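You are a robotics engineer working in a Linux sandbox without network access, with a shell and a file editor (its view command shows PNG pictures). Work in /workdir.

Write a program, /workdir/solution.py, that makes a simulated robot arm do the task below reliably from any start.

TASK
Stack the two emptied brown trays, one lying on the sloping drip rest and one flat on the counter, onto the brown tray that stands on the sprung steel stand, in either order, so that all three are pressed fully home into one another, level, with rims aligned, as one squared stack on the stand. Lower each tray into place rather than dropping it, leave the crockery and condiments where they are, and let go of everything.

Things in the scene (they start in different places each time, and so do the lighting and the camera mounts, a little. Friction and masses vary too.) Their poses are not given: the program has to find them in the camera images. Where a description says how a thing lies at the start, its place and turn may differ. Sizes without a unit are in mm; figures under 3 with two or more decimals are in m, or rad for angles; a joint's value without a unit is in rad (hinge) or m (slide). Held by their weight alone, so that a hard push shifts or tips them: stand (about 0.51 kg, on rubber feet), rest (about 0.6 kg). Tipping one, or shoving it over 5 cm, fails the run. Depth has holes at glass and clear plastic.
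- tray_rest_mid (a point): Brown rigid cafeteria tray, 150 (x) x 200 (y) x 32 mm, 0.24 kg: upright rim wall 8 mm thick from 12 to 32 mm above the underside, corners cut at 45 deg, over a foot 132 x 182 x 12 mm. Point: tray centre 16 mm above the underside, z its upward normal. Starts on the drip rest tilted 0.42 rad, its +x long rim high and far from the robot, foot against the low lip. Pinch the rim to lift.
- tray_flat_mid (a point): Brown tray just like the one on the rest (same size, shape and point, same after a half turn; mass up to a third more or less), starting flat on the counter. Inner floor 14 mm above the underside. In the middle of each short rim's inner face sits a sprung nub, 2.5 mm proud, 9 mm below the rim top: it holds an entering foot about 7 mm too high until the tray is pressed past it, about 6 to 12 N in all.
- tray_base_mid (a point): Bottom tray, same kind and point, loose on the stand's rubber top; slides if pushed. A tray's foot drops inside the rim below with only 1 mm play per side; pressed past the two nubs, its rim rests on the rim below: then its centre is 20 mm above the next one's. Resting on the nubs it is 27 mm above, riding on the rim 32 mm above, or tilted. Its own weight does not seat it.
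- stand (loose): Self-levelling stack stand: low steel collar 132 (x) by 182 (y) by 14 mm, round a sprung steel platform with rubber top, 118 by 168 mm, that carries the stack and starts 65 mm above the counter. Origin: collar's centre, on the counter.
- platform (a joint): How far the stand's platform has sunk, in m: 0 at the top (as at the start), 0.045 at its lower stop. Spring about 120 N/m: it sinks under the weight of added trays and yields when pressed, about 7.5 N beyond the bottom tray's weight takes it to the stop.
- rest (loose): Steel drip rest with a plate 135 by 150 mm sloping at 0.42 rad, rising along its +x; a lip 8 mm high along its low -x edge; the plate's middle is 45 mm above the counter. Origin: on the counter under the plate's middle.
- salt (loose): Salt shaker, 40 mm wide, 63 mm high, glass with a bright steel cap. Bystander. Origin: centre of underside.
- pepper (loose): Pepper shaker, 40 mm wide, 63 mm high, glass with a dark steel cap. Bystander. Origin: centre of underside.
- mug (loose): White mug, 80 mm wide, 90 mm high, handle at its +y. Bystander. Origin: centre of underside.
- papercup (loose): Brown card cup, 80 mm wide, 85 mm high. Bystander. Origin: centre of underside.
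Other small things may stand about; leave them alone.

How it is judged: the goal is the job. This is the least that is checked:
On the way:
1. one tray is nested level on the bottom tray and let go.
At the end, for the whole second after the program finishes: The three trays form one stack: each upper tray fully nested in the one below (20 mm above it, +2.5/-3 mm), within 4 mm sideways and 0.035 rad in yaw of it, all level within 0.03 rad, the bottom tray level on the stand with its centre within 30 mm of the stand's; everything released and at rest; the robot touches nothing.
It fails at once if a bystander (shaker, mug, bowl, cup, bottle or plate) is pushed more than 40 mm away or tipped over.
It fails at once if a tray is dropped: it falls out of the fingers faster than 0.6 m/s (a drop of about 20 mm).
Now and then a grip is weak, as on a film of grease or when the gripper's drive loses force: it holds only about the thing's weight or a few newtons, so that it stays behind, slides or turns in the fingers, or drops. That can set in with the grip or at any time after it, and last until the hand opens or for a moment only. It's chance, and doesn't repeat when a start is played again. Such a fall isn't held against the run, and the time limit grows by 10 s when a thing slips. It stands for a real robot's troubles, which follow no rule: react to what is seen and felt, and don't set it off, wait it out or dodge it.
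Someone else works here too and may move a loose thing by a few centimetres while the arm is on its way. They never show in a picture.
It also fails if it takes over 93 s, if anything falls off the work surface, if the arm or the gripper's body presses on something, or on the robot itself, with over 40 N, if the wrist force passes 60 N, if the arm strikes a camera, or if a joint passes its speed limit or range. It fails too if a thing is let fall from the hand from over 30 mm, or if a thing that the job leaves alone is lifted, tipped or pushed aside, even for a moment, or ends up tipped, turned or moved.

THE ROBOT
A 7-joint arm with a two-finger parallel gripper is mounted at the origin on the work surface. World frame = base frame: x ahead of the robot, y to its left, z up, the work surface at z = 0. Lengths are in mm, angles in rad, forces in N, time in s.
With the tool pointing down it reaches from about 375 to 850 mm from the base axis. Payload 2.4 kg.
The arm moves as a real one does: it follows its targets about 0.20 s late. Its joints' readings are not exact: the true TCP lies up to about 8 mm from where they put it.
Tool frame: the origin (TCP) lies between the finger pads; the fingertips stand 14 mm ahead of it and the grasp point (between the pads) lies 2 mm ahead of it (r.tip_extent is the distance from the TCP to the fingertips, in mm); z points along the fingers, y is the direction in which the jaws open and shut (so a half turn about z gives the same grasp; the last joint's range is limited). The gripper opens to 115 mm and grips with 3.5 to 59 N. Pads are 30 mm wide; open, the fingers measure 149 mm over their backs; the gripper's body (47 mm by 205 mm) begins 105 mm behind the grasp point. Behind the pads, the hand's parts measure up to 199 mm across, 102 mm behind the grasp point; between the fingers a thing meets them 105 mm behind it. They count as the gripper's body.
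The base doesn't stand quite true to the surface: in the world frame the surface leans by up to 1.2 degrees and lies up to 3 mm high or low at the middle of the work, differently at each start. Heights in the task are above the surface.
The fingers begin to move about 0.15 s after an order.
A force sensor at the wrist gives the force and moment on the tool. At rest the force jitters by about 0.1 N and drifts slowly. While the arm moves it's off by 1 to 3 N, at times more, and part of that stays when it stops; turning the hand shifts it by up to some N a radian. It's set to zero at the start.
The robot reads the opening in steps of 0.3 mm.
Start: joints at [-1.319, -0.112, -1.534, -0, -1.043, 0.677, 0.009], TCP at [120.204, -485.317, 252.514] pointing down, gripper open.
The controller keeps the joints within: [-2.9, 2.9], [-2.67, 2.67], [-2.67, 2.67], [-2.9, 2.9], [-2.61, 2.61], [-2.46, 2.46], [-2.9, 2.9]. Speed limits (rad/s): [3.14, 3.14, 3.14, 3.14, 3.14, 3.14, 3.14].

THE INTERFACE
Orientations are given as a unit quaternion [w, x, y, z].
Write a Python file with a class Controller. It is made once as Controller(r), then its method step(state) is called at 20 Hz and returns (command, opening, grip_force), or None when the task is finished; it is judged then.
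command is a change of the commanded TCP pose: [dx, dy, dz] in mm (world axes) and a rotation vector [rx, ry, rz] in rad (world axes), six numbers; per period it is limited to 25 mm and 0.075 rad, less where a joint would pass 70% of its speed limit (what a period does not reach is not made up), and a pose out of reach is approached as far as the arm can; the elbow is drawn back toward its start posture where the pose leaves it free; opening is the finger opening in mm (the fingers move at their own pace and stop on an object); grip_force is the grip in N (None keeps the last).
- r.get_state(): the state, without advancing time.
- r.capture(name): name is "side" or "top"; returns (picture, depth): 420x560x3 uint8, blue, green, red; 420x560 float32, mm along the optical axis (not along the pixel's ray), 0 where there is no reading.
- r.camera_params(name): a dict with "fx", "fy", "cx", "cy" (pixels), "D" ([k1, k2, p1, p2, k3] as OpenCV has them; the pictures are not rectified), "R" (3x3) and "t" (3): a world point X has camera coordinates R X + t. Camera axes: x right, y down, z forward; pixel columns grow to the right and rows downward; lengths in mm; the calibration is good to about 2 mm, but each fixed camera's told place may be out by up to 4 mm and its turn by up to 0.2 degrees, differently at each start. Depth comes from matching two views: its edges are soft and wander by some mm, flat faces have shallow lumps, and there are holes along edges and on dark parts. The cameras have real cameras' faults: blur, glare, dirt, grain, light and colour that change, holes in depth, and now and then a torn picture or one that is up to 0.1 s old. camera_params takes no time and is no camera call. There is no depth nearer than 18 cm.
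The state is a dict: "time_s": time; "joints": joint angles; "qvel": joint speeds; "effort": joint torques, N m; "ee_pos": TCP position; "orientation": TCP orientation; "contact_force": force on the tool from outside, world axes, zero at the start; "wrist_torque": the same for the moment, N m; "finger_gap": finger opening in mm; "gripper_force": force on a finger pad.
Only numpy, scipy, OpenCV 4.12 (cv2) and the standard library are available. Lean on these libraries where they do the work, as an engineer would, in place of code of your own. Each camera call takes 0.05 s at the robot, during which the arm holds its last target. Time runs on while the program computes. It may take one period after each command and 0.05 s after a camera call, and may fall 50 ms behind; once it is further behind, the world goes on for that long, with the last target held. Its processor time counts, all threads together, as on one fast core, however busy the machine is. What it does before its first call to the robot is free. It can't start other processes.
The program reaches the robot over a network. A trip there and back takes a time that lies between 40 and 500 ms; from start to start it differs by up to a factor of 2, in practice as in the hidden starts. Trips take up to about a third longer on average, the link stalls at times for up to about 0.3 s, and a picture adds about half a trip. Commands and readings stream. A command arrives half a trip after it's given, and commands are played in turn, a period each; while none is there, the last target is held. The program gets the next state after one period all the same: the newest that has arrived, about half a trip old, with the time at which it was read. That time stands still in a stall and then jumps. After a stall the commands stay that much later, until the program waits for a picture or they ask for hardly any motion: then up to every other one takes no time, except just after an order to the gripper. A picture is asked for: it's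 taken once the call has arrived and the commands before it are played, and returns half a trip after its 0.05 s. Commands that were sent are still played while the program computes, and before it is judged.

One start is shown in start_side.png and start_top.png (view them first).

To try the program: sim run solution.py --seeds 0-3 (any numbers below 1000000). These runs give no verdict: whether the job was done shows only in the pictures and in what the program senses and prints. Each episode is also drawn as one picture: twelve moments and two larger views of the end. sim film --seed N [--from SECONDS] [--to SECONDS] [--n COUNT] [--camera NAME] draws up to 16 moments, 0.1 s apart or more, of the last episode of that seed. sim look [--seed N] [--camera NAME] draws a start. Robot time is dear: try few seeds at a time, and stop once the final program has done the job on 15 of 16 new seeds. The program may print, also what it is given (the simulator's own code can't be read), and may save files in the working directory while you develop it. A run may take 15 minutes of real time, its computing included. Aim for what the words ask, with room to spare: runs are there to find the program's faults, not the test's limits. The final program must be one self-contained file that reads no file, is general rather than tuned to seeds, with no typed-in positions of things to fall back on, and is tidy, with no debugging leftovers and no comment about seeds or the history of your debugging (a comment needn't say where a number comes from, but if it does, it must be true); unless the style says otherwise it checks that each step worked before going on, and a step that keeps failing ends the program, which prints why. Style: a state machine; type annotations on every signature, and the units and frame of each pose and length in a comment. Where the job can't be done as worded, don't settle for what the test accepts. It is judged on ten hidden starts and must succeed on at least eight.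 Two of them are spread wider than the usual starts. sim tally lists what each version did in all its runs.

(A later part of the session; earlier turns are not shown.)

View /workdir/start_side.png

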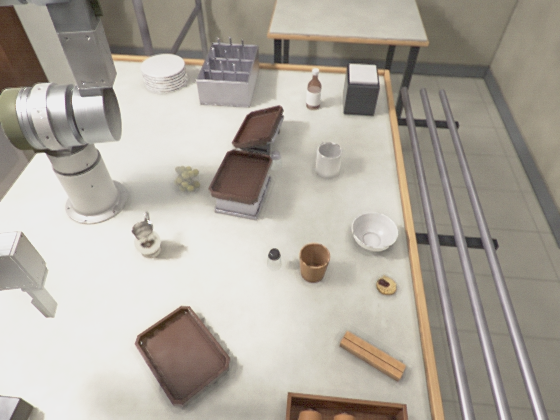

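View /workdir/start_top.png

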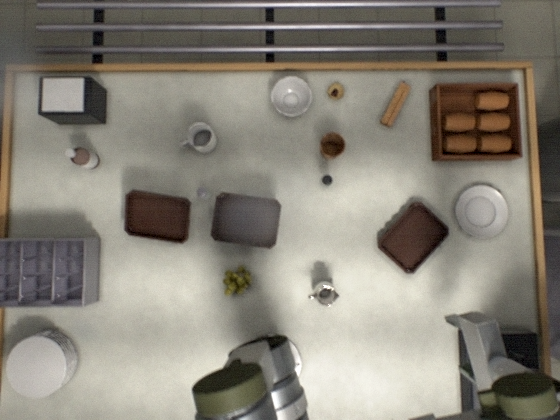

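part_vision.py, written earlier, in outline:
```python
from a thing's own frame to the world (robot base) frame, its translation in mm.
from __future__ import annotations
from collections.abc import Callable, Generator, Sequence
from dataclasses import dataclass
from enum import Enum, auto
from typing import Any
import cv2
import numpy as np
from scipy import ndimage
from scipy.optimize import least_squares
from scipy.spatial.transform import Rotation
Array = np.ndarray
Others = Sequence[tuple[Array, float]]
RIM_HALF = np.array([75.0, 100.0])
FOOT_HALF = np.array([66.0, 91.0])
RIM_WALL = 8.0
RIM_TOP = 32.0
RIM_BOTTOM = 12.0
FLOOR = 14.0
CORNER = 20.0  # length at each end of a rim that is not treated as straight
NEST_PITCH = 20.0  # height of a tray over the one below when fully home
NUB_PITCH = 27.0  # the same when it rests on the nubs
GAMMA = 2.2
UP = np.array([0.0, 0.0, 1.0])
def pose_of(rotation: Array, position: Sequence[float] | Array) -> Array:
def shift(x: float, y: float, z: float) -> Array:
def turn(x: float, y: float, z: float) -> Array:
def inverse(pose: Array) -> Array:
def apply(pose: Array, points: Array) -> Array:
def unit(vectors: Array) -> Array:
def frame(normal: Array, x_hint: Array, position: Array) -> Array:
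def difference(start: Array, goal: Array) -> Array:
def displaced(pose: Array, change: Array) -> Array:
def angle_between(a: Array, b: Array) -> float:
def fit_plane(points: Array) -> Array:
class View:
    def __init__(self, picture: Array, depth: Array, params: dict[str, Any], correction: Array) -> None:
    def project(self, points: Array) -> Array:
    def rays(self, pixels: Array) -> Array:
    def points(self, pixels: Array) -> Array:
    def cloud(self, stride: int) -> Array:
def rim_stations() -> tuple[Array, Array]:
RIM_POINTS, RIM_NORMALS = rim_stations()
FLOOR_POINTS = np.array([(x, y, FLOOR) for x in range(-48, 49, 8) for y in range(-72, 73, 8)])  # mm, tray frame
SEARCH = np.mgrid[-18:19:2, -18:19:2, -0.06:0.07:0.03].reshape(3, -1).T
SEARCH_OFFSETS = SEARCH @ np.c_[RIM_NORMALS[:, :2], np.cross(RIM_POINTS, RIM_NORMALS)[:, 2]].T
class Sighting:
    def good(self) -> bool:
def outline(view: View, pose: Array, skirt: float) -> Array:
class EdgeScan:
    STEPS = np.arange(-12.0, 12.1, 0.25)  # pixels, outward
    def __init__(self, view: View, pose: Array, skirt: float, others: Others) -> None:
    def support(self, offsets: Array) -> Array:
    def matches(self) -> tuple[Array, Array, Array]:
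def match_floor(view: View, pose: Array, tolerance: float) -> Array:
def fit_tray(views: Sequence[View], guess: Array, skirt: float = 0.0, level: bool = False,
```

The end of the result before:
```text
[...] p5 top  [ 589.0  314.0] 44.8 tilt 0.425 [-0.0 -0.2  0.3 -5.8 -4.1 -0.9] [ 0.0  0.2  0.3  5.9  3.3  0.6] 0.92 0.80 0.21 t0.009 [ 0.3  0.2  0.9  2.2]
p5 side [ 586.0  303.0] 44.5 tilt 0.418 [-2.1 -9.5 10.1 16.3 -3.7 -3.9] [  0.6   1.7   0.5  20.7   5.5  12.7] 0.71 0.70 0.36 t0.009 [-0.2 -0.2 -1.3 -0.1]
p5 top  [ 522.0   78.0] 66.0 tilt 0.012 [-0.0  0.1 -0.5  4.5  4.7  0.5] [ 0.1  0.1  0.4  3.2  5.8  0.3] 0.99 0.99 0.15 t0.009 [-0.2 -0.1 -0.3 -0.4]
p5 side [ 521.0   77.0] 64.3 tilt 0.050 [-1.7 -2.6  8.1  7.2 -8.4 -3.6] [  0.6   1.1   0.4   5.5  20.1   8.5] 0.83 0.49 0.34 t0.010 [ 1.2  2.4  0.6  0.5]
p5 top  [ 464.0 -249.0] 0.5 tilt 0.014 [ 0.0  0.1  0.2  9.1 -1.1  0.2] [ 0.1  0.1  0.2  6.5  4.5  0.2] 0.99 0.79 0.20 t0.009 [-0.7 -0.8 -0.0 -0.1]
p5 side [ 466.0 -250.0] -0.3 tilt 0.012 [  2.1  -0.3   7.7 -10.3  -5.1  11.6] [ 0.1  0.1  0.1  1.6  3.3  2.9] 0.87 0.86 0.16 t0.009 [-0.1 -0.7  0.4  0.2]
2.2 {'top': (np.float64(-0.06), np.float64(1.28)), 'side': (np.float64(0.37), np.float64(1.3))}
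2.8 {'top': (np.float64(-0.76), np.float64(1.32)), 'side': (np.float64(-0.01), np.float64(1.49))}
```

View /workdir/pics/a.png

```bash
cd /workdir; cat part_vision.py > probe2.py; cat >> probe2.py <<'E'

import pickle
class Controller:
    def __init__(s,r):
        s.r=r; s.g=s.run(); s.log=[]; s.pics=[]
    def step(s,st):
        s.st=st; s.tool=pose_of(Rotation.from_quat(np.roll(st['orientation'],-1)).as_matrix(),st['ee_pos'])
        c=next(s.g,None); s.log.append((st,s.cmd.copy(),s.op))
        if c is None: pickle.dump((s.log,s.pics),open('/workdir/data/move.pkl','wb')); return None
        return c,s.op,30
    def move(s,goal,T,w=20):
        d=difference(s.cmd,goal);p0=s.cmd;n=int(T*20)
        for i in range(1,n+1):
            u=.5-.5*np.cos(np.pi*i/n);p=displaced(p0,d*u);c=difference(s.cmd,p);s.cmd=p;yield c
        for i in range(w): yield np.zeros(6)
    def pic(s): s.pics.append([s.r.capture(n) for n in('top','side')])
    def run(s):
        s.cmd=s.tool;s.op=40
        D=lambda x,y,z,a:shift(x,y,z)@turn(0,0,a)@pose_of(np.array([[0,1,0],[1,0,0],[0,0,-1.]]),(0,0,0))
        yield from s.move(D(480,-440,220,0)@turn(-.42,0,0),1.5);s.pic()
        yield from s.move(D(500,0,200,-1.2),1.5);s.pic()
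        s.op=0
        yield from s.move(D(486,366,160,0),1.5);s.pic()
        for k in range(3): yield from s.move(shift(2,0,0)@s.cmd,.2,10)
        for k in range(3): yield from s.move(shift(-2,0,0)@s.cmd,.2,10)
        for k in range(3): yield from s.move(shift(0,0,2)@s.cmd,.2,10)
        yield from s.move(D(628,366,160,0),1.0);s.pic()
E
sim run probe2.py --seeds 0; python3 - <<'E'
from part_vision import *
import pickle
np.set_printoptions(precision=2,suppress=True,linewidth=220,floatmode='fixed',sign=' ')
L,P=pickle.load(open('data/move.pkl','rb'))
for st,c,o in L[::3]:
    T=pose_of(Rotation.from_quat(np.roll(st['orientation'],-1)).as_matrix(),st['ee_pos'])
    print('%.2f'%st['time_s'],c[:3,3].round(),difference(c,T)*[1,1,1,1e3,1e3,1e3],st['joints'],st['contact_force'],'%.1f %.1f'%(st['finger_gap'],st['gripper_force']))
cv2.imwrite('pics/b.png',np.vstack([np.hstack([p[k][0] for p in P]) for k in (0,1)]))
E
```

View /workdir/pics/b.png

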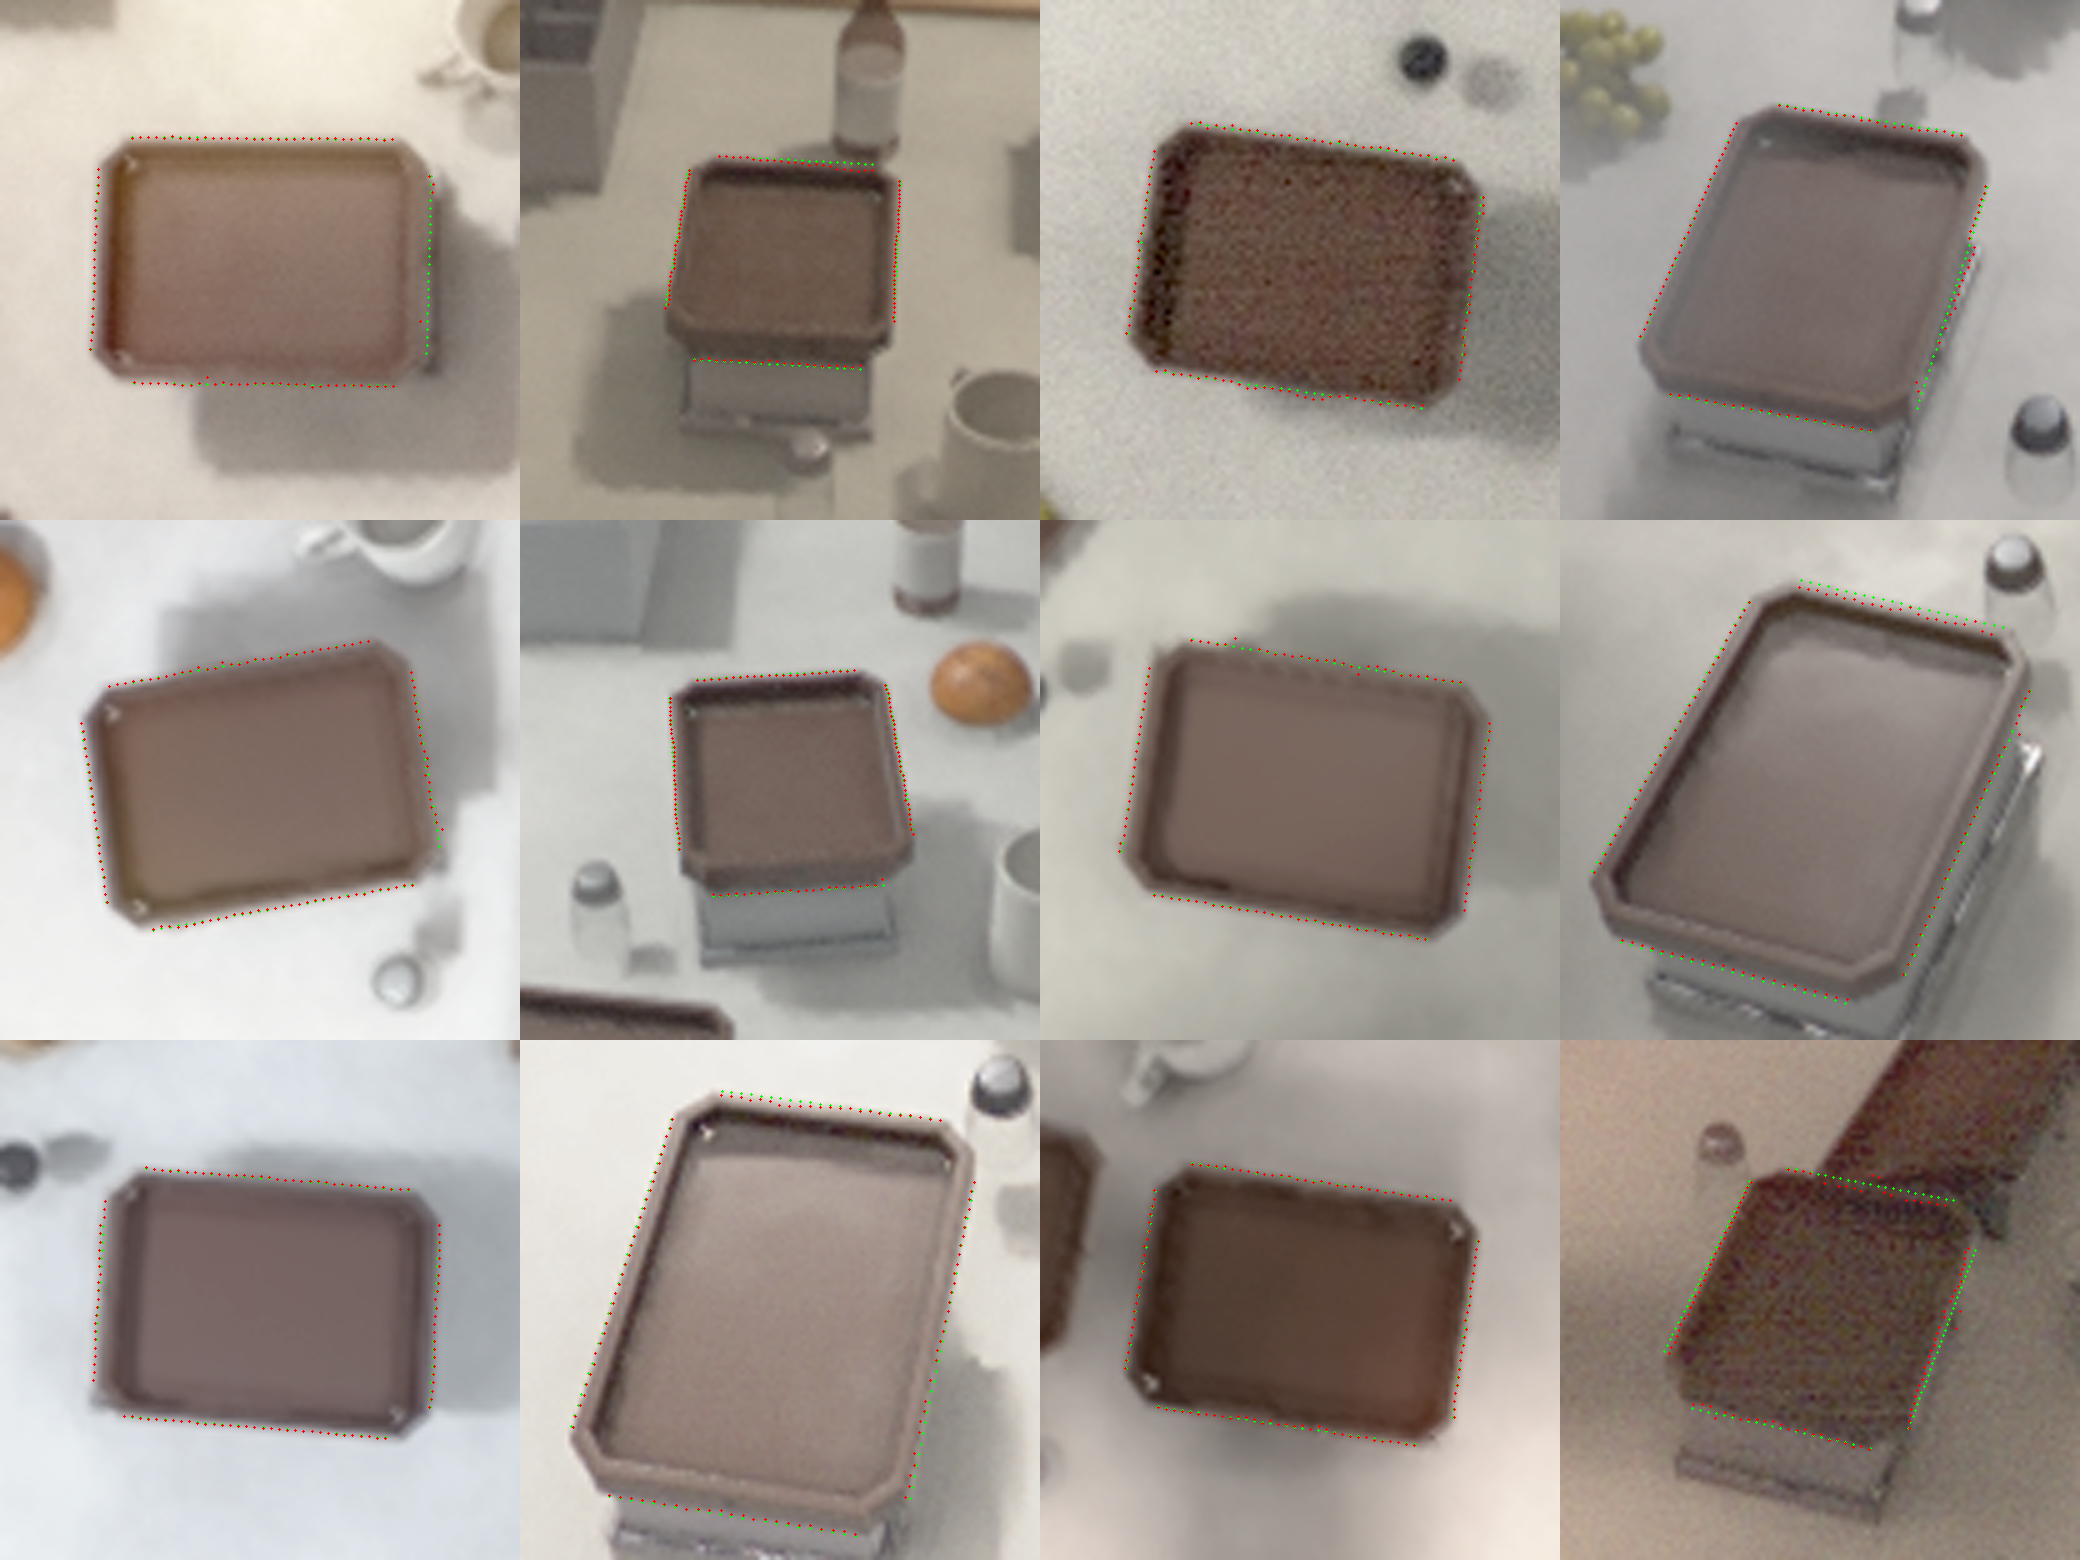

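```text
seed 0: ran (18.35 s)
  peaks (forces smoothed over 0.04 s; joint_speed as a share of its limit): {'wrist_N': 1.71, 'joint_speed': 0.69}
seed 0 drawn, picture: /workdir/pics/film_7_0.png
1 run
0.00 [ 120.00 -480.00  244.00] [-0.99 -0.11  0.07 -0.09  1.15  0.67] [-1.32 -0.11 -1.54 -0.00 -1.05  0.68  0.01] [ 0.00  0.00  0.00] 115.4 0.0
0.12 [ 134.00 -478.00  243.00] [-15.60  -1.68   0.95  -1.26  18.18  10.55] [-1.32 -0.11 -1.54 -0.00 -1.05  0.68  0.01] [ 0.07 -0.14 -0.06] 115.4 0.0
0.27 [ 165.00 -475.00  241.00] [-46.15  -4.39   2.30  -1.97  54.54  25.60] [-1.32 -0.11 -1.54  0.00 -1.05  0.68  0.02] [-1.60 -0.03 -1.68] 109.3 0.0
0.42 [ 209.00 -470.00  238.00] [-73.04 -10.79   9.33 -14.86  83.96  45.15] [-1.30 -0.11 -1.54  0.02 -1.04  0.68  0.04] [-0.62 -0.03 -0.36] 91.8 0.0
0.57 [ 262.00 -464.00  235.00] [-100.57  -15.83   14.81  -25.75  115.34   63.64] [-1.28 -0.11 -1.54  0.05 -1.03  0.67  0.08] [-0.77  0.66 -1.52] 73.2 0.0
0.72 [ 318.00 -458.00  231.00] [-118.07  -18.50   17.11  -30.36  136.10   75.26] [-1.25 -0.10 -1.54  0.09 -1.02  0.66  0.15] [-1.25 -0.11 -0.85] 54.5 0.0
0.88 [ 373.00 -452.00  227.00] [-120.16  -19.99   18.23  -33.43  139.21   76.65] [-1.20 -0.09 -1.54  0.14 -1.00  0.64  0.23] [-0.45  0.07 -0.87] 41.0 0.0
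1.02 [ 420.00 -447.00  224.00] [-112.61  -20.21   19.01  -35.05  130.96   71.74] [-1.15 -0.07 -1.54  0.20 -0.97  0.61  0.32] [ 1.67  0.84 -0.42] 40.2 0.0
1.17 [ 456.00 -443.00  222.00] [-96.79 -18.88  18.80 -34.45 112.99  61.35] [-1.10 -0.05 -1.54  0.24 -0.94  0.58  0.40] [ 0.77  0.06 -0.78] 39.9 0.0
1.32 [ 476.00 -440.00  220.00] [-68.70 -14.96  16.47 -29.74  81.17  42.81] [-1.05 -0.03 -1.54  0.28 -0.91  0.54  0.46] [-0.22  0.30 -0.94] 39.9 0.0
1.48 [ 480.00 -440.00  220.00] [-32.96 -10.20  13.72 -24.50  40.14  19.02] [-1.01 -0.00 -1.54  0.32 -0.88  0.51  0.52] [ 0.87  0.39 -0.27] 39.9 0.0
1.62 [ 480.00 -440.00  220.00] [-10.74  -7.31  11.10 -20.55  14.27   3.28] [-0.98  0.01 -1.54  0.33 -0.86  0.49  0.55] [ 1.19  0.41 -0.04] 39.9 0.0
1.77 [ 480.00 -440.00  220.00] [ -2.18  -6.00   9.06 -17.48   4.54  -4.41] [-0.98  0.02 -1.54  0.34 -0.86  0.49  0.56] [ 0.71  0.53 -0.87] 39.9 0.0
1.93 [ 480.00 -440.00  220.00] [  0.25  -6.18   9.03 -17.56   0.88  -7.42] [-0.97  0.02 -1.54  0.34 -0.85  0.48  0.56] [ 0.96  0.23 -0.38] 39.9 0.0
2.07 [ 480.00 -440.00  220.00] [  0.83  -6.00   8.74 -17.09   0.18  -7.92] [-0.97  0.02 -1.54  0.34 -0.85  0.48  0.56] [ 0.68  0.11 -0.56] 39.9 0.0
2.23 [ 480.00 -440.00  220.00] [  1.15  -5.81   8.55 -16.85  -0.06  -7.84] [-0.97  0.02 -1.54  0.34 -0.85  0.48  0.56] [ 0.37  0.42 -0.47] 39.9 0.0
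2.37 [ 480.00 -440.00  220.00] [  1.29  -5.70   8.47 -16.74  -0.12  -7.68] [-0.97  0.02 -1.54  0.34 -0.85  0.48  0.56] [ 0.24  0.42 -0.67] 39.9 0.0
2.85 [ 480.00 -435.00  220.00] [  1.19 -10.42   8.63 -19.46  -4.10   5.40] [-0.97  0.02 -1.54  0.34 -0.85  0.48  0.56] [ 0.32  0.20 -0.60] 39.9 0.0
2.99 [ 481.00 -411.00  219.00] [  0.26 -34.91   9.53 -32.73 -24.15  69.35] [-0.97  0.02 -1.54  0.34 -0.85  0.48  0.57] [ 0.01 -0.21 -0.20] 39.9 0.0
3.14 [ 483.00 -367.00  217.00] [ -0.61 -70.44   7.23 -47.48 -52.26 159.36] [-0.96  0.01 -1.56  0.33 -0.85  0.47  0.61] [ 0.18 -1.27 -0.91] 39.9 0.0
3.30 [ 486.00 -309.00  214.00] [  -1.19 -102.24    9.77  -65.91  -76.86  242.71] [-0.90 -0.05 -1.60  0.29 -0.87  0.45  0.75] [ 0.55 -1.68 -0.59] 39.9 0.0
3.44 [ 489.00 -243.00  211.00] [  -1.63 -129.45   11.85  -79.92  -98.04  321.12] [-0.81 -0.11 -1.65  0.22 -0.89  0.43  0.95] [ 0.42 -1.52  0.65] 39.9 0.0
3.59 [ 492.00 -174.00  208.00] [  -1.05 -143.29   13.32  -84.84 -109.83  369.06] [-0.68 -0.17 -1.69  0.14 -0.93  0.42  1.24] [ 0.81 -0.28 -0.21] 39.9 0.0
3.74 [ 495.00 -110.00  205.00] [   1.49 -148.90   14.51  -88.50 -119.03  387.36] [-0.52 -0.21 -1.72  0.06 -0.96  0.43  1.56] [ 1.33 -1.65 -0.13] 39.9 0.0
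3.89 [497.00 -57.00 203.00] [   1.45 -138.92   12.54  -78.30 -111.34  366.43] [-0.37 -0.22 -1.72  0.00 -0.99  0.46  1.88] [ 2.96 -1.44 -1.47] 39.9 0.0
4.05 [499.00 -19.00 201.00] [   2.03 -110.90   11.89  -60.30  -89.69  296.20] [-0.22 -0.19 -1.69 -0.02 -1.01  0.51  2.20] [ 2.44 -1.21  0.18] 39.9 0.0
4.20 [500.00  -1.00 200.00] [  2.53 -76.93   9.75 -41.11 -58.48 206.02] [-0.12 -0.15 -1.66 -0.03 -1.02  0.55  2.44] [ 2.71 -1.44  0.33] 39.9 0.0
4.34 [ 500.00    0.00  200.00] [  3.27 -44.55   7.97 -26.10 -27.77 114.82] [-0.06 -0.12 -1.63 -0.02 -1.02  0.58  2.60] [ 1.66 -1.52 -1.07] 39.9 0.0
4.50 [ 500.00    0.00  200.00] [  3.40 -24.52   6.75 -15.75  -9.21  60.73] [-0.03 -0.10 -1.61 -0.02 -1.02  0.60  2.68] [ 2.19 -1.58 -0.66] 39.9 0.0
4.65 [ 500.00    0.00  200.00] [  2.01 -20.23   7.49 -14.21  -0.51  42.83] [-0.02 -0.10 -1.61 -0.01 -1.02  0.61  2.71] [ 1.83 -2.11 -0.78] 39.9 0.0
4.79 [ 500.00    0.00  200.00] [  1.83 -19.61   8.57 -13.97   1.59  37.50] [-0.02 -0.09 -1.60 -0.01 -1.02  0.61  2.72] [ 1.76 -2.39 -0.64] 39.9 0.0
4.94 [ 500.00    0.00  200.00] [  1.46 -19.38   8.78 -13.80   3.38  36.14] [-0.02 -0.09 -1.60 -0.01 -1.03  0.61  2.72] [ 1.96 -2.22 -0.57] 39.9 0.0
5.09 [ 500.00    0.00  200.00] [  1.26 -19.20   8.85 -13.75   4.24  36.09] [-0.02 -0.09 -1.60 -0.01 -1.03  0.61  2.72] [ 1.86 -2.21 -0.78] 39.9 0.0
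5.25 [ 500.00    0.00  200.00] [  1.05 -19.07   8.86 -13.72   4.90  36.27] [-0.02 -0.09 -1.60 -0.01 -1.03  0.61  2.72] [ 1.64 -2.69 -0.67] 39.9 0.0
5.70 [ 500.00    9.00  199.00] [  1.08 -27.93   9.84 -13.78   5.59   7.07] [-0.02 -0.09 -1.60 -0.01 -1.03  0.61  2.72] [ 1.65 -2.23 -0.70] 39.9 0.0
5.85 [ 499.00   35.00  196.00] [  2.10 -52.86  12.67 -14.29   5.03 -75.20] [-0.01 -0.09 -1.60 -0.01 -1.03  0.61  2.72] [ 1.96 -2.97 -0.79] 38.5 0.0
5.99 [ 497.00   75.00  192.00] [   3.92  -83.50   17.08  -14.75    3.99 -174.24] [ 0.01 -0.09 -1.60 -0.01 -1.03  0.61  2.70] [ 2.51 -2.42 -0.18] 23.5 0.0
6.14 [ 495.00  126.00  186.00] [   3.64 -109.59   19.12  -15.78    7.03 -259.99] [ 0.06 -0.09 -1.61 -0.01 -1.02  0.61  2.67] [ 1.36 -2.55 -0.57] 5.2 0.0
6.29 [ 493.00  183.00  180.00] [   5.58 -127.60   23.46  -14.88   -0.09 -319.45] [ 0.13 -0.09 -1.61 -0.01 -1.02  0.61  2.62] [ 0.85 -3.28  0.60] 0.6 0.0
6.44 [ 491.00  240.00  174.00] [   4.11 -135.63   21.98  -15.92    1.53 -344.43] [ 0.23 -0.07 -1.61 -0.01 -1.01  0.61  2.56] [ 1.01 -1.59 -1.49] 0.6 0.0
6.60 [ 489.00  291.00  168.00] [   4.24 -128.98   20.27  -15.09   -1.57 -321.97] [ 0.34 -0.04 -1.59 -0.01 -0.99  0.61  2.48] [ 1.08 -1.68 -0.74] 0.6 0.0
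6.75 [ 487.00  331.00  164.00] [   4.50 -114.01   18.44  -12.77   -5.75 -273.98] [ 0.44  0.01 -1.56 -0.01 -0.97  0.61  2.40] [ 1.32 -0.66 -0.30] 0.6 0.0
6.89 [ 486.00  357.00  161.00] [   3.07  -92.63   15.57  -12.34   -6.33 -203.97] [ 0.51  0.07 -1.51 -0.01 -0.94  0.62  2.32] [ 0.99 -0.22  0.81] 0.6 0.0
7.03 [ 486.00  366.00  160.00] [   1.22  -62.88   11.69  -12.11   -6.52 -106.89] [ 0.58  0.12 -1.47 -0.01 -0.92  0.63  2.25] [ 1.29 -0.24 -0.35] 0.6 0.0
7.19 [ 486.00  366.00  160.00] [ -0.64 -34.08   7.90 -12.09  -6.30 -12.95] [ 0.62  0.16 -1.44 -0.01 -0.90  0.64  2.20] [ 0.39  1.31 -0.30] 0.6 0.0
7.34 [ 486.00  366.00  160.00] [ -0.10 -23.01   7.88 -10.99  -8.30  23.43] [ 0.63  0.17 -1.42 -0.01 -0.89  0.65  2.18] [ 0.77  0.01 -0.67] 0.6 0.0
7.50 [ 486.00  366.00  160.00] [  0.89 -20.31   8.98  -9.69 -10.39  32.68] [ 0.64  0.18 -1.42 -0.01 -0.89  0.65  2.17] [ 0.62 -0.11 -0.51] 0.6 0.0
7.65 [ 486.00  366.00  160.00] [  1.12 -19.69   9.10  -9.44 -10.76  34.79] [ 0.64  0.18 -1.42 -0.01 -0.89  0.65  2.17] [ 0.63 -0.02 -0.61] 0.6 0.0
7.79 [ 486.00  366.00  160.00] [  1.11 -19.34   9.02  -9.40 -10.81  35.62] [ 0.64  0.18 -1.42 -0.01 -0.89  0.65  2.17] [ 0.76  0.28 -0.86] 0.6 0.0
7.94 [ 486.00  366.00  160.00] [  1.05 -19.09   8.95  -9.40 -10.81  36.09] [ 0.64  0.18 -1.42 -0.01 -0.89  0.65  2.17] [ 0.73  0.30 -0.63] 0.6 0.0
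8.09 [ 486.00  366.00  160.00] [  0.71 -18.97   8.92  -9.40 -10.81  36.33] [ 0.64  0.18 -1.42 -0.01 -0.89  0.65  2.17] [ 0.72  0.32 -0.57] 0.6 0.0
8.55 [ 488.00  366.00  160.00] [ -1.02 -18.90   8.91  -9.42 -10.78  36.45] [ 0.64  0.18 -1.42 -0.01 -0.89  0.65  2.17] [ 0.55  0.16 -0.74] 0.6 0.0
8.70 [ 488.00  366.00  160.00] [ -0.46 -18.49   8.97  -9.32 -10.92  37.28] [ 0.64  0.18 -1.41 -0.01 -0.89  0.65  2.17] [ 0.62  0.04 -0.52] 0.6 0.0
8.84 [ 488.00  366.00  160.00] [  0.09 -18.08   8.81  -9.41 -10.79  38.06] [ 0.64  0.18 -1.41 -0.01 -0.89  0.65  2.17] [ 0.57  0.15 -0.62] 0.6 0.0
8.99 [ 488.00  366.00  160.00] [  0.25 -17.96   8.86  -9.41 -10.79  38.35] [ 0.64  0.18 -1.41 -0.01 -0.89  0.65  2.17] [ 0.46  0.10 -0.40] 0.6 0.0
9.14 [ 489.00  366.00  160.00] [ -0.70 -17.92   8.92  -9.35 -10.88  38.42] [ 0.64  0.18 -1.41 -0.01 -0.89  0.65  2.17] [ 0.41  0.21 -0.44] 0.6 0.0
9.30 [ 490.00  366.00  160.00] [ -1.66 -17.88   8.93  -9.36 -10.85  38.57] [ 0.64  0.18 -1.41 -0.01 -0.89  0.65  2.17] [ 0.38 -0.07 -0.58] 0.6 0.0
9.44 [ 490.00  366.00  160.00] [ -0.31 -18.24   8.97  -9.29 -11.04  37.71] [ 0.64  0.19 -1.41 -0.01 -0.89  0.66  2.17] [ 0.19  0.16 -0.23] 0.6 0.0
9.59 [ 490.00  366.00  160.00] [  0.59 -18.71   8.78  -9.51 -10.70  36.84] [ 0.63  0.19 -1.41 -0.01 -0.89  0.66  2.17] [ 0.47 -0.04 -0.58] 0.6 0.0
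9.75 [ 490.00  366.00  160.00] [  0.93 -18.85   8.89  -9.40 -10.84  36.52] [ 0.63  0.19 -1.41 -0.01 -0.89  0.66  2.17] [ 0.16 -0.29 -0.63] 0.6 0.0
9.90 [ 492.00  366.00  160.00] [ -0.71 -18.89   8.92  -9.38 -10.87  36.44] [ 0.63  0.19 -1.41 -0.01 -0.89  0.66  2.17] [ 0.24 -0.01 -0.68] 0.6 0.0
10.05 [ 492.00  366.00  160.00] [ -0.80 -18.93   8.96  -9.51 -10.63  36.57] [ 0.63  0.19 -1.40 -0.01 -0.89  0.66  2.17] [-0.03 -0.10 -0.68] 0.6 0.0
10.19 [ 492.00  366.00  160.00] [  0.51 -18.89   8.89  -9.30 -11.02  36.34] [ 0.63  0.19 -1.40 -0.01 -0.89  0.66  2.17] [ 0.65  0.36 -0.27] 0.6 0.0
10.34 [ 492.00  366.00  160.00] [  0.86 -18.95   8.80  -9.49 -10.73  36.35] [ 0.63  0.19 -1.40 -0.01 -0.89  0.66  2.17] [ 0.45 -0.04 -0.58] 0.6 0.0
10.50 [ 492.00  366.00  160.00] [  1.28 -18.89   8.91  -9.38 -10.88  36.43] [ 0.63  0.19 -1.40 -0.01 -0.89  0.66  2.17] [ 0.46  0.17 -0.39] 0.6 0.0
10.64 [ 490.00  366.00  160.00] [  3.00 -18.89   8.92  -9.37 -10.88  36.45] [ 0.63  0.19 -1.40 -0.01 -0.89  0.66  2.17] [ 0.27 -0.01 -0.63] 0.6 0.0
10.79 [ 490.00  366.00  160.00] [  2.99 -18.89   8.92  -9.38 -10.87  36.46] [ 0.63  0.19 -1.40 -0.01 -0.89  0.66  2.17] [ 0.33  0.03 -0.59] 0.6 0.0
10.94 [ 490.00  366.00  160.00] [  3.00 -18.89   8.92  -9.37 -10.88  35.97] [ 0.63  0.19 -1.40 -0.01 -0.89  0.66  2.17] [ 0.48 -0.00 -0.52] 0.6 0.0
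11.09 [ 490.00  366.00  160.00] [  2.60 -19.19   8.70  -9.72 -10.39  35.16] [ 0.63  0.19 -1.40 -0.01 -0.89  0.66  2.17] [ 0.27 -0.08 -0.68] 0.6 0.0
11.25 [ 489.00  366.00  160.00] [  3.15 -19.52   8.88  -9.59 -10.57  34.80] [ 0.63  0.19 -1.40 -0.01 -0.89  0.66  2.17] [ 0.27  0.00 -0.76] 0.6 0.0
11.39 [ 488.00  366.00  160.00] [  3.96 -19.65   9.04  -9.35 -10.92  34.55] [ 0.63  0.19 -1.41 -0.01 -0.89  0.66  2.17] [ 0.23  0.04 -0.57] 0.6 0.0
11.55 [ 488.00  366.00  160.00] [  2.37 -19.52   8.94  -9.49 -10.62  35.16] [ 0.63  0.19 -1.41 -0.01 -0.89  0.66  2.17] [ 0.36  0.38 -0.64] 0.6 0.0
11.70 [ 488.00  366.00  160.00] [  1.48 -19.08   9.09  -9.25 -11.02  36.00] [ 0.63  0.18 -1.41 -0.01 -0.89  0.65  2.17] [ 0.36  0.08 -0.70] 0.6 0.0
11.84 [ 488.00  366.00  160.00] [  1.13 -18.95   8.95  -9.36 -10.87  36.33] [ 0.64  0.18 -1.41 -0.01 -0.89  0.65  2.17] [ 0.39  0.03 -0.68] 0.6 0.0
11.99 [ 486.00  366.00  160.00] [  2.87 -19.05   8.92  -9.72 -11.09  36.43] [ 0.64  0.18 -1.41 -0.01 -0.89  0.65  2.17] [ 0.73  0.24 -0.49] 0.6 0.0
12.14 [ 486.00  366.00  160.00] [  2.91 -19.06   8.85  -9.71 -11.15  36.32] [ 0.64  0.18 -1.41 -0.01 -0.89  0.65  2.17] [ 0.83  0.10 -0.75] 0.6 0.0
12.29 [ 486.00  366.00  160.00] [  1.64 -19.04   8.94  -9.77 -10.97  36.55] [ 0.64  0.18 -1.41 -0.01 -0.89  0.65  2.17] [ 0.26  0.30 -0.64] 0.6 0.0
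12.45 [ 486.00  366.00  160.00] [  1.26 -18.99   9.01  -9.61 -11.21  36.53] [ 0.64  0.18 -1.41 -0.01 -0.89  0.65  2.17] [ 0.28  0.27 -0.42] 0.6 0.0
12.59 [ 486.00  366.00  160.00] [  1.15 -19.04   8.61  -9.71 -11.08  36.46] [ 0.64  0.18 -1.41 -0.01 -0.89  0.65  2.17] [ 0.35  0.44 -0.66] 0.6 0.0
12.74 [ 486.00  366.00  162.00] [  1.14 -19.05   6.90  -9.71 -11.07  36.43] [ 0.64  0.18 -1.42 -0.01 -0.89  0.65  2.17] [ 0.58  0.28 -0.45] 0.6 0.0
12.89 [ 486.00  366.00  162.00] [  1.01 -19.14   7.03  -9.79 -10.96  36.43] [ 0.64  0.18 -1.42 -0.01 -0.89  0.65  2.17] [ 0.45  0.22 -0.54] 0.6 0.0
13.04 [ 486.00  366.00  162.00] [  0.91 -19.21   7.38  -9.71 -11.08  36.43] [ 0.64  0.18 -1.41 -0.01 -0.89  0.65  2.17] [ 0.61  0.25 -0.30] 0.6 0.0
13.19 [ 486.00  366.00  162.00] [  0.84 -19.25   7.42  -9.77 -10.99  36.44] [ 0.64  0.18 -1.42 -0.01 -0.89  0.65  2.17] [ 0.71  0.30 -0.59] 0.6 0.0
13.34 [ 486.00  366.00  163.00] [  0.63 -19.41   6.43 -10.20 -10.40  36.43] [ 0.64  0.18 -1.41 -0.01 -0.89  0.65  2.17] [ 0.42  0.29 -0.38] 0.6 0.0
13.49 [ 486.00  366.00  164.00] [  0.76 -19.32   6.07 -10.16 -10.46  36.41] [ 0.64  0.18 -1.41 -0.01 -0.89  0.65  2.17] [-0.02  0.37 -0.53] 0.6 0.0
13.65 [ 486.00  366.00  164.00] [  0.89 -19.23   7.63 -10.06 -10.60  36.37] [ 0.64  0.18 -1.41 -0.01 -0.89  0.66  2.17] [ 0.12  0.06 -0.80] 0.6 0.0
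13.79 [ 486.00  366.00  164.00] [  1.24 -18.97   8.77  -9.43 -11.50  36.35] [ 0.64  0.18 -1.41 -0.01 -0.89  0.66  2.17] [ 0.38  0.03 -0.67] 0.6 0.0
13.94 [ 486.00  366.00  164.00] [  1.07 -19.08   8.81  -9.74 -11.04  36.35] [ 0.64  0.18 -1.41 -0.01 -0.89  0.66  2.17] [ 0.31  0.20 -0.66] 0.6 0.0
14.09 [ 486.00  366.00  166.00] [  1.11 -19.05   7.19  -9.70 -11.10  36.35] [ 0.64  0.18 -1.41 -0.01 -0.89  0.66  2.17] [ 0.42  0.19 -0.71] 0.6 0.0
14.24 [ 486.00  366.00  166.00] [  1.08 -19.07   7.06  -9.82 -10.92  36.35] [ 0.64  0.18 -1.41 -0.01 -0.89  0.66  2.17] [ 0.42  0.27 -0.61] 0.6 0.0
14.39 [ 486.00  366.00  166.00] [  1.08 -19.08   8.25  -9.82 -10.94  36.31] [ 0.64  0.18 -1.41 -0.01 -0.89  0.66  2.17] [ 0.34  0.08 -0.63] 0.6 0.0
14.54 [ 486.00  366.00  166.00] [  1.21 -18.98   8.92  -9.52 -11.36  36.29] [ 0.64  0.18 -1.41 -0.01 -0.89  0.66  2.17] [ 0.38 -0.07 -0.63] 0.6 0.0
14.70 [ 487.00  366.00  166.00] [  0.23 -19.06   8.94  -9.72 -11.09  36.29] [ 0.64  0.18 -1.41 -0.01 -0.89  0.66  2.17] [ 0.47 -0.13 -0.54] 0.6 0.0
14.84 [ 500.00  366.00  165.00] [-12.49 -19.09   9.44  -9.78 -10.98  36.29] [ 0.64  0.18 -1.41 -0.01 -0.89  0.66  2.17] [ 0.34 -0.13 -0.74] 0.6 0.0
14.99 [ 525.00  366.00  164.00] [-36.72 -18.33  12.89  -9.26 -11.74  38.71] [ 0.64  0.18 -1.40 -0.01 -0.90  0.66  2.17] [-0.54 -0.45 -0.58] 0.6 0.0
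15.15 [ 557.00  366.00  163.00] [-55.50 -16.72  14.46  -8.16 -13.21  41.19] [ 0.63  0.21 -1.37 -0.01 -0.88  0.68  2.16] [-1.05  0.49 -0.55] 0.6 0.0
15.29 [ 589.00  366.00  162.00] [-65.61 -17.68  12.63 -10.45 -10.00  39.64] [ 0.60  0.26 -1.32 -0.01 -0.86  0.70  2.14] [-0.25  0.50 -0.99] 0.6 0.0
15.44 [ 614.00  366.00  161.00] [-60.24 -17.63  12.05 -10.61 -10.08  38.82] [ 0.58  0.33 -1.24 -0.01 -0.84  0.73  2.11] [ 0.44  0.10 -0.14] 0.6 0.0
15.59 [ 627.00  366.00  160.00] [-42.18 -17.98  10.19 -11.34  -9.16  38.01] [ 0.55  0.41 -1.16 -0.01 -0.81  0.77  2.09] [ 0.90 -0.36 -0.40] 0.6 0.0
15.75 [ 628.00  366.00  160.00] [-17.36 -18.51   7.85 -11.93  -8.32  37.23] [ 0.53  0.48 -1.08 -0.01 -0.78  0.80  2.07] [ 1.55 -0.12 -0.72] 0.6 0.0
15.89 [ 628.00  366.00  160.00] [ -5.24 -18.97   6.64 -12.25  -7.68  36.96] [ 0.52  0.51 -1.05 -0.01 -0.77  0.82  2.06] [ 0.95  0.26 -0.98] 0.6 0.0
16.05 [ 628.00  366.00  160.00] [ -0.70 -18.70   8.71 -10.71 -10.38  37.36] [ 0.52  0.51 -1.03 -0.01 -0.76  0.83  2.05] [ 0.33  0.04 -0.47] 0.6 0.0
16.19 [ 628.00  366.00  160.00] [  0.47 -18.77   9.53 -10.06 -11.53  37.23] [ 0.52  0.52 -1.03 -0.01 -0.76  0.83  2.05] [ 0.54  0.30 -0.66] 0.6 0.0
16.35 [ 628.00  366.00  160.00] [  0.82 -19.07   9.18 -10.21 -11.24  36.85] [ 0.52  0.52 -1.03 -0.01 -0.76  0.83  2.05] [ 0.12  0.23 -0.51] 0.6 0.0
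16.48 [ 628.00  366.00  160.00] [  1.04 -19.18   9.06 -10.18 -11.29  36.61] [ 0.52  0.52 -1.03 -0.01 -0.76  0.83  2.05] [ 0.28  0.11 -0.57] 0.6 0.0
16.65 [ 628.00  366.00  160.00] [  1.16 -19.24   8.98 -10.18 -11.28  36.47] [ 0.52  0.52 -1.03 -0.01 -0.76  0.83  2.05] [ 0.16  0.30 -0.51] 0.6 0.0
```

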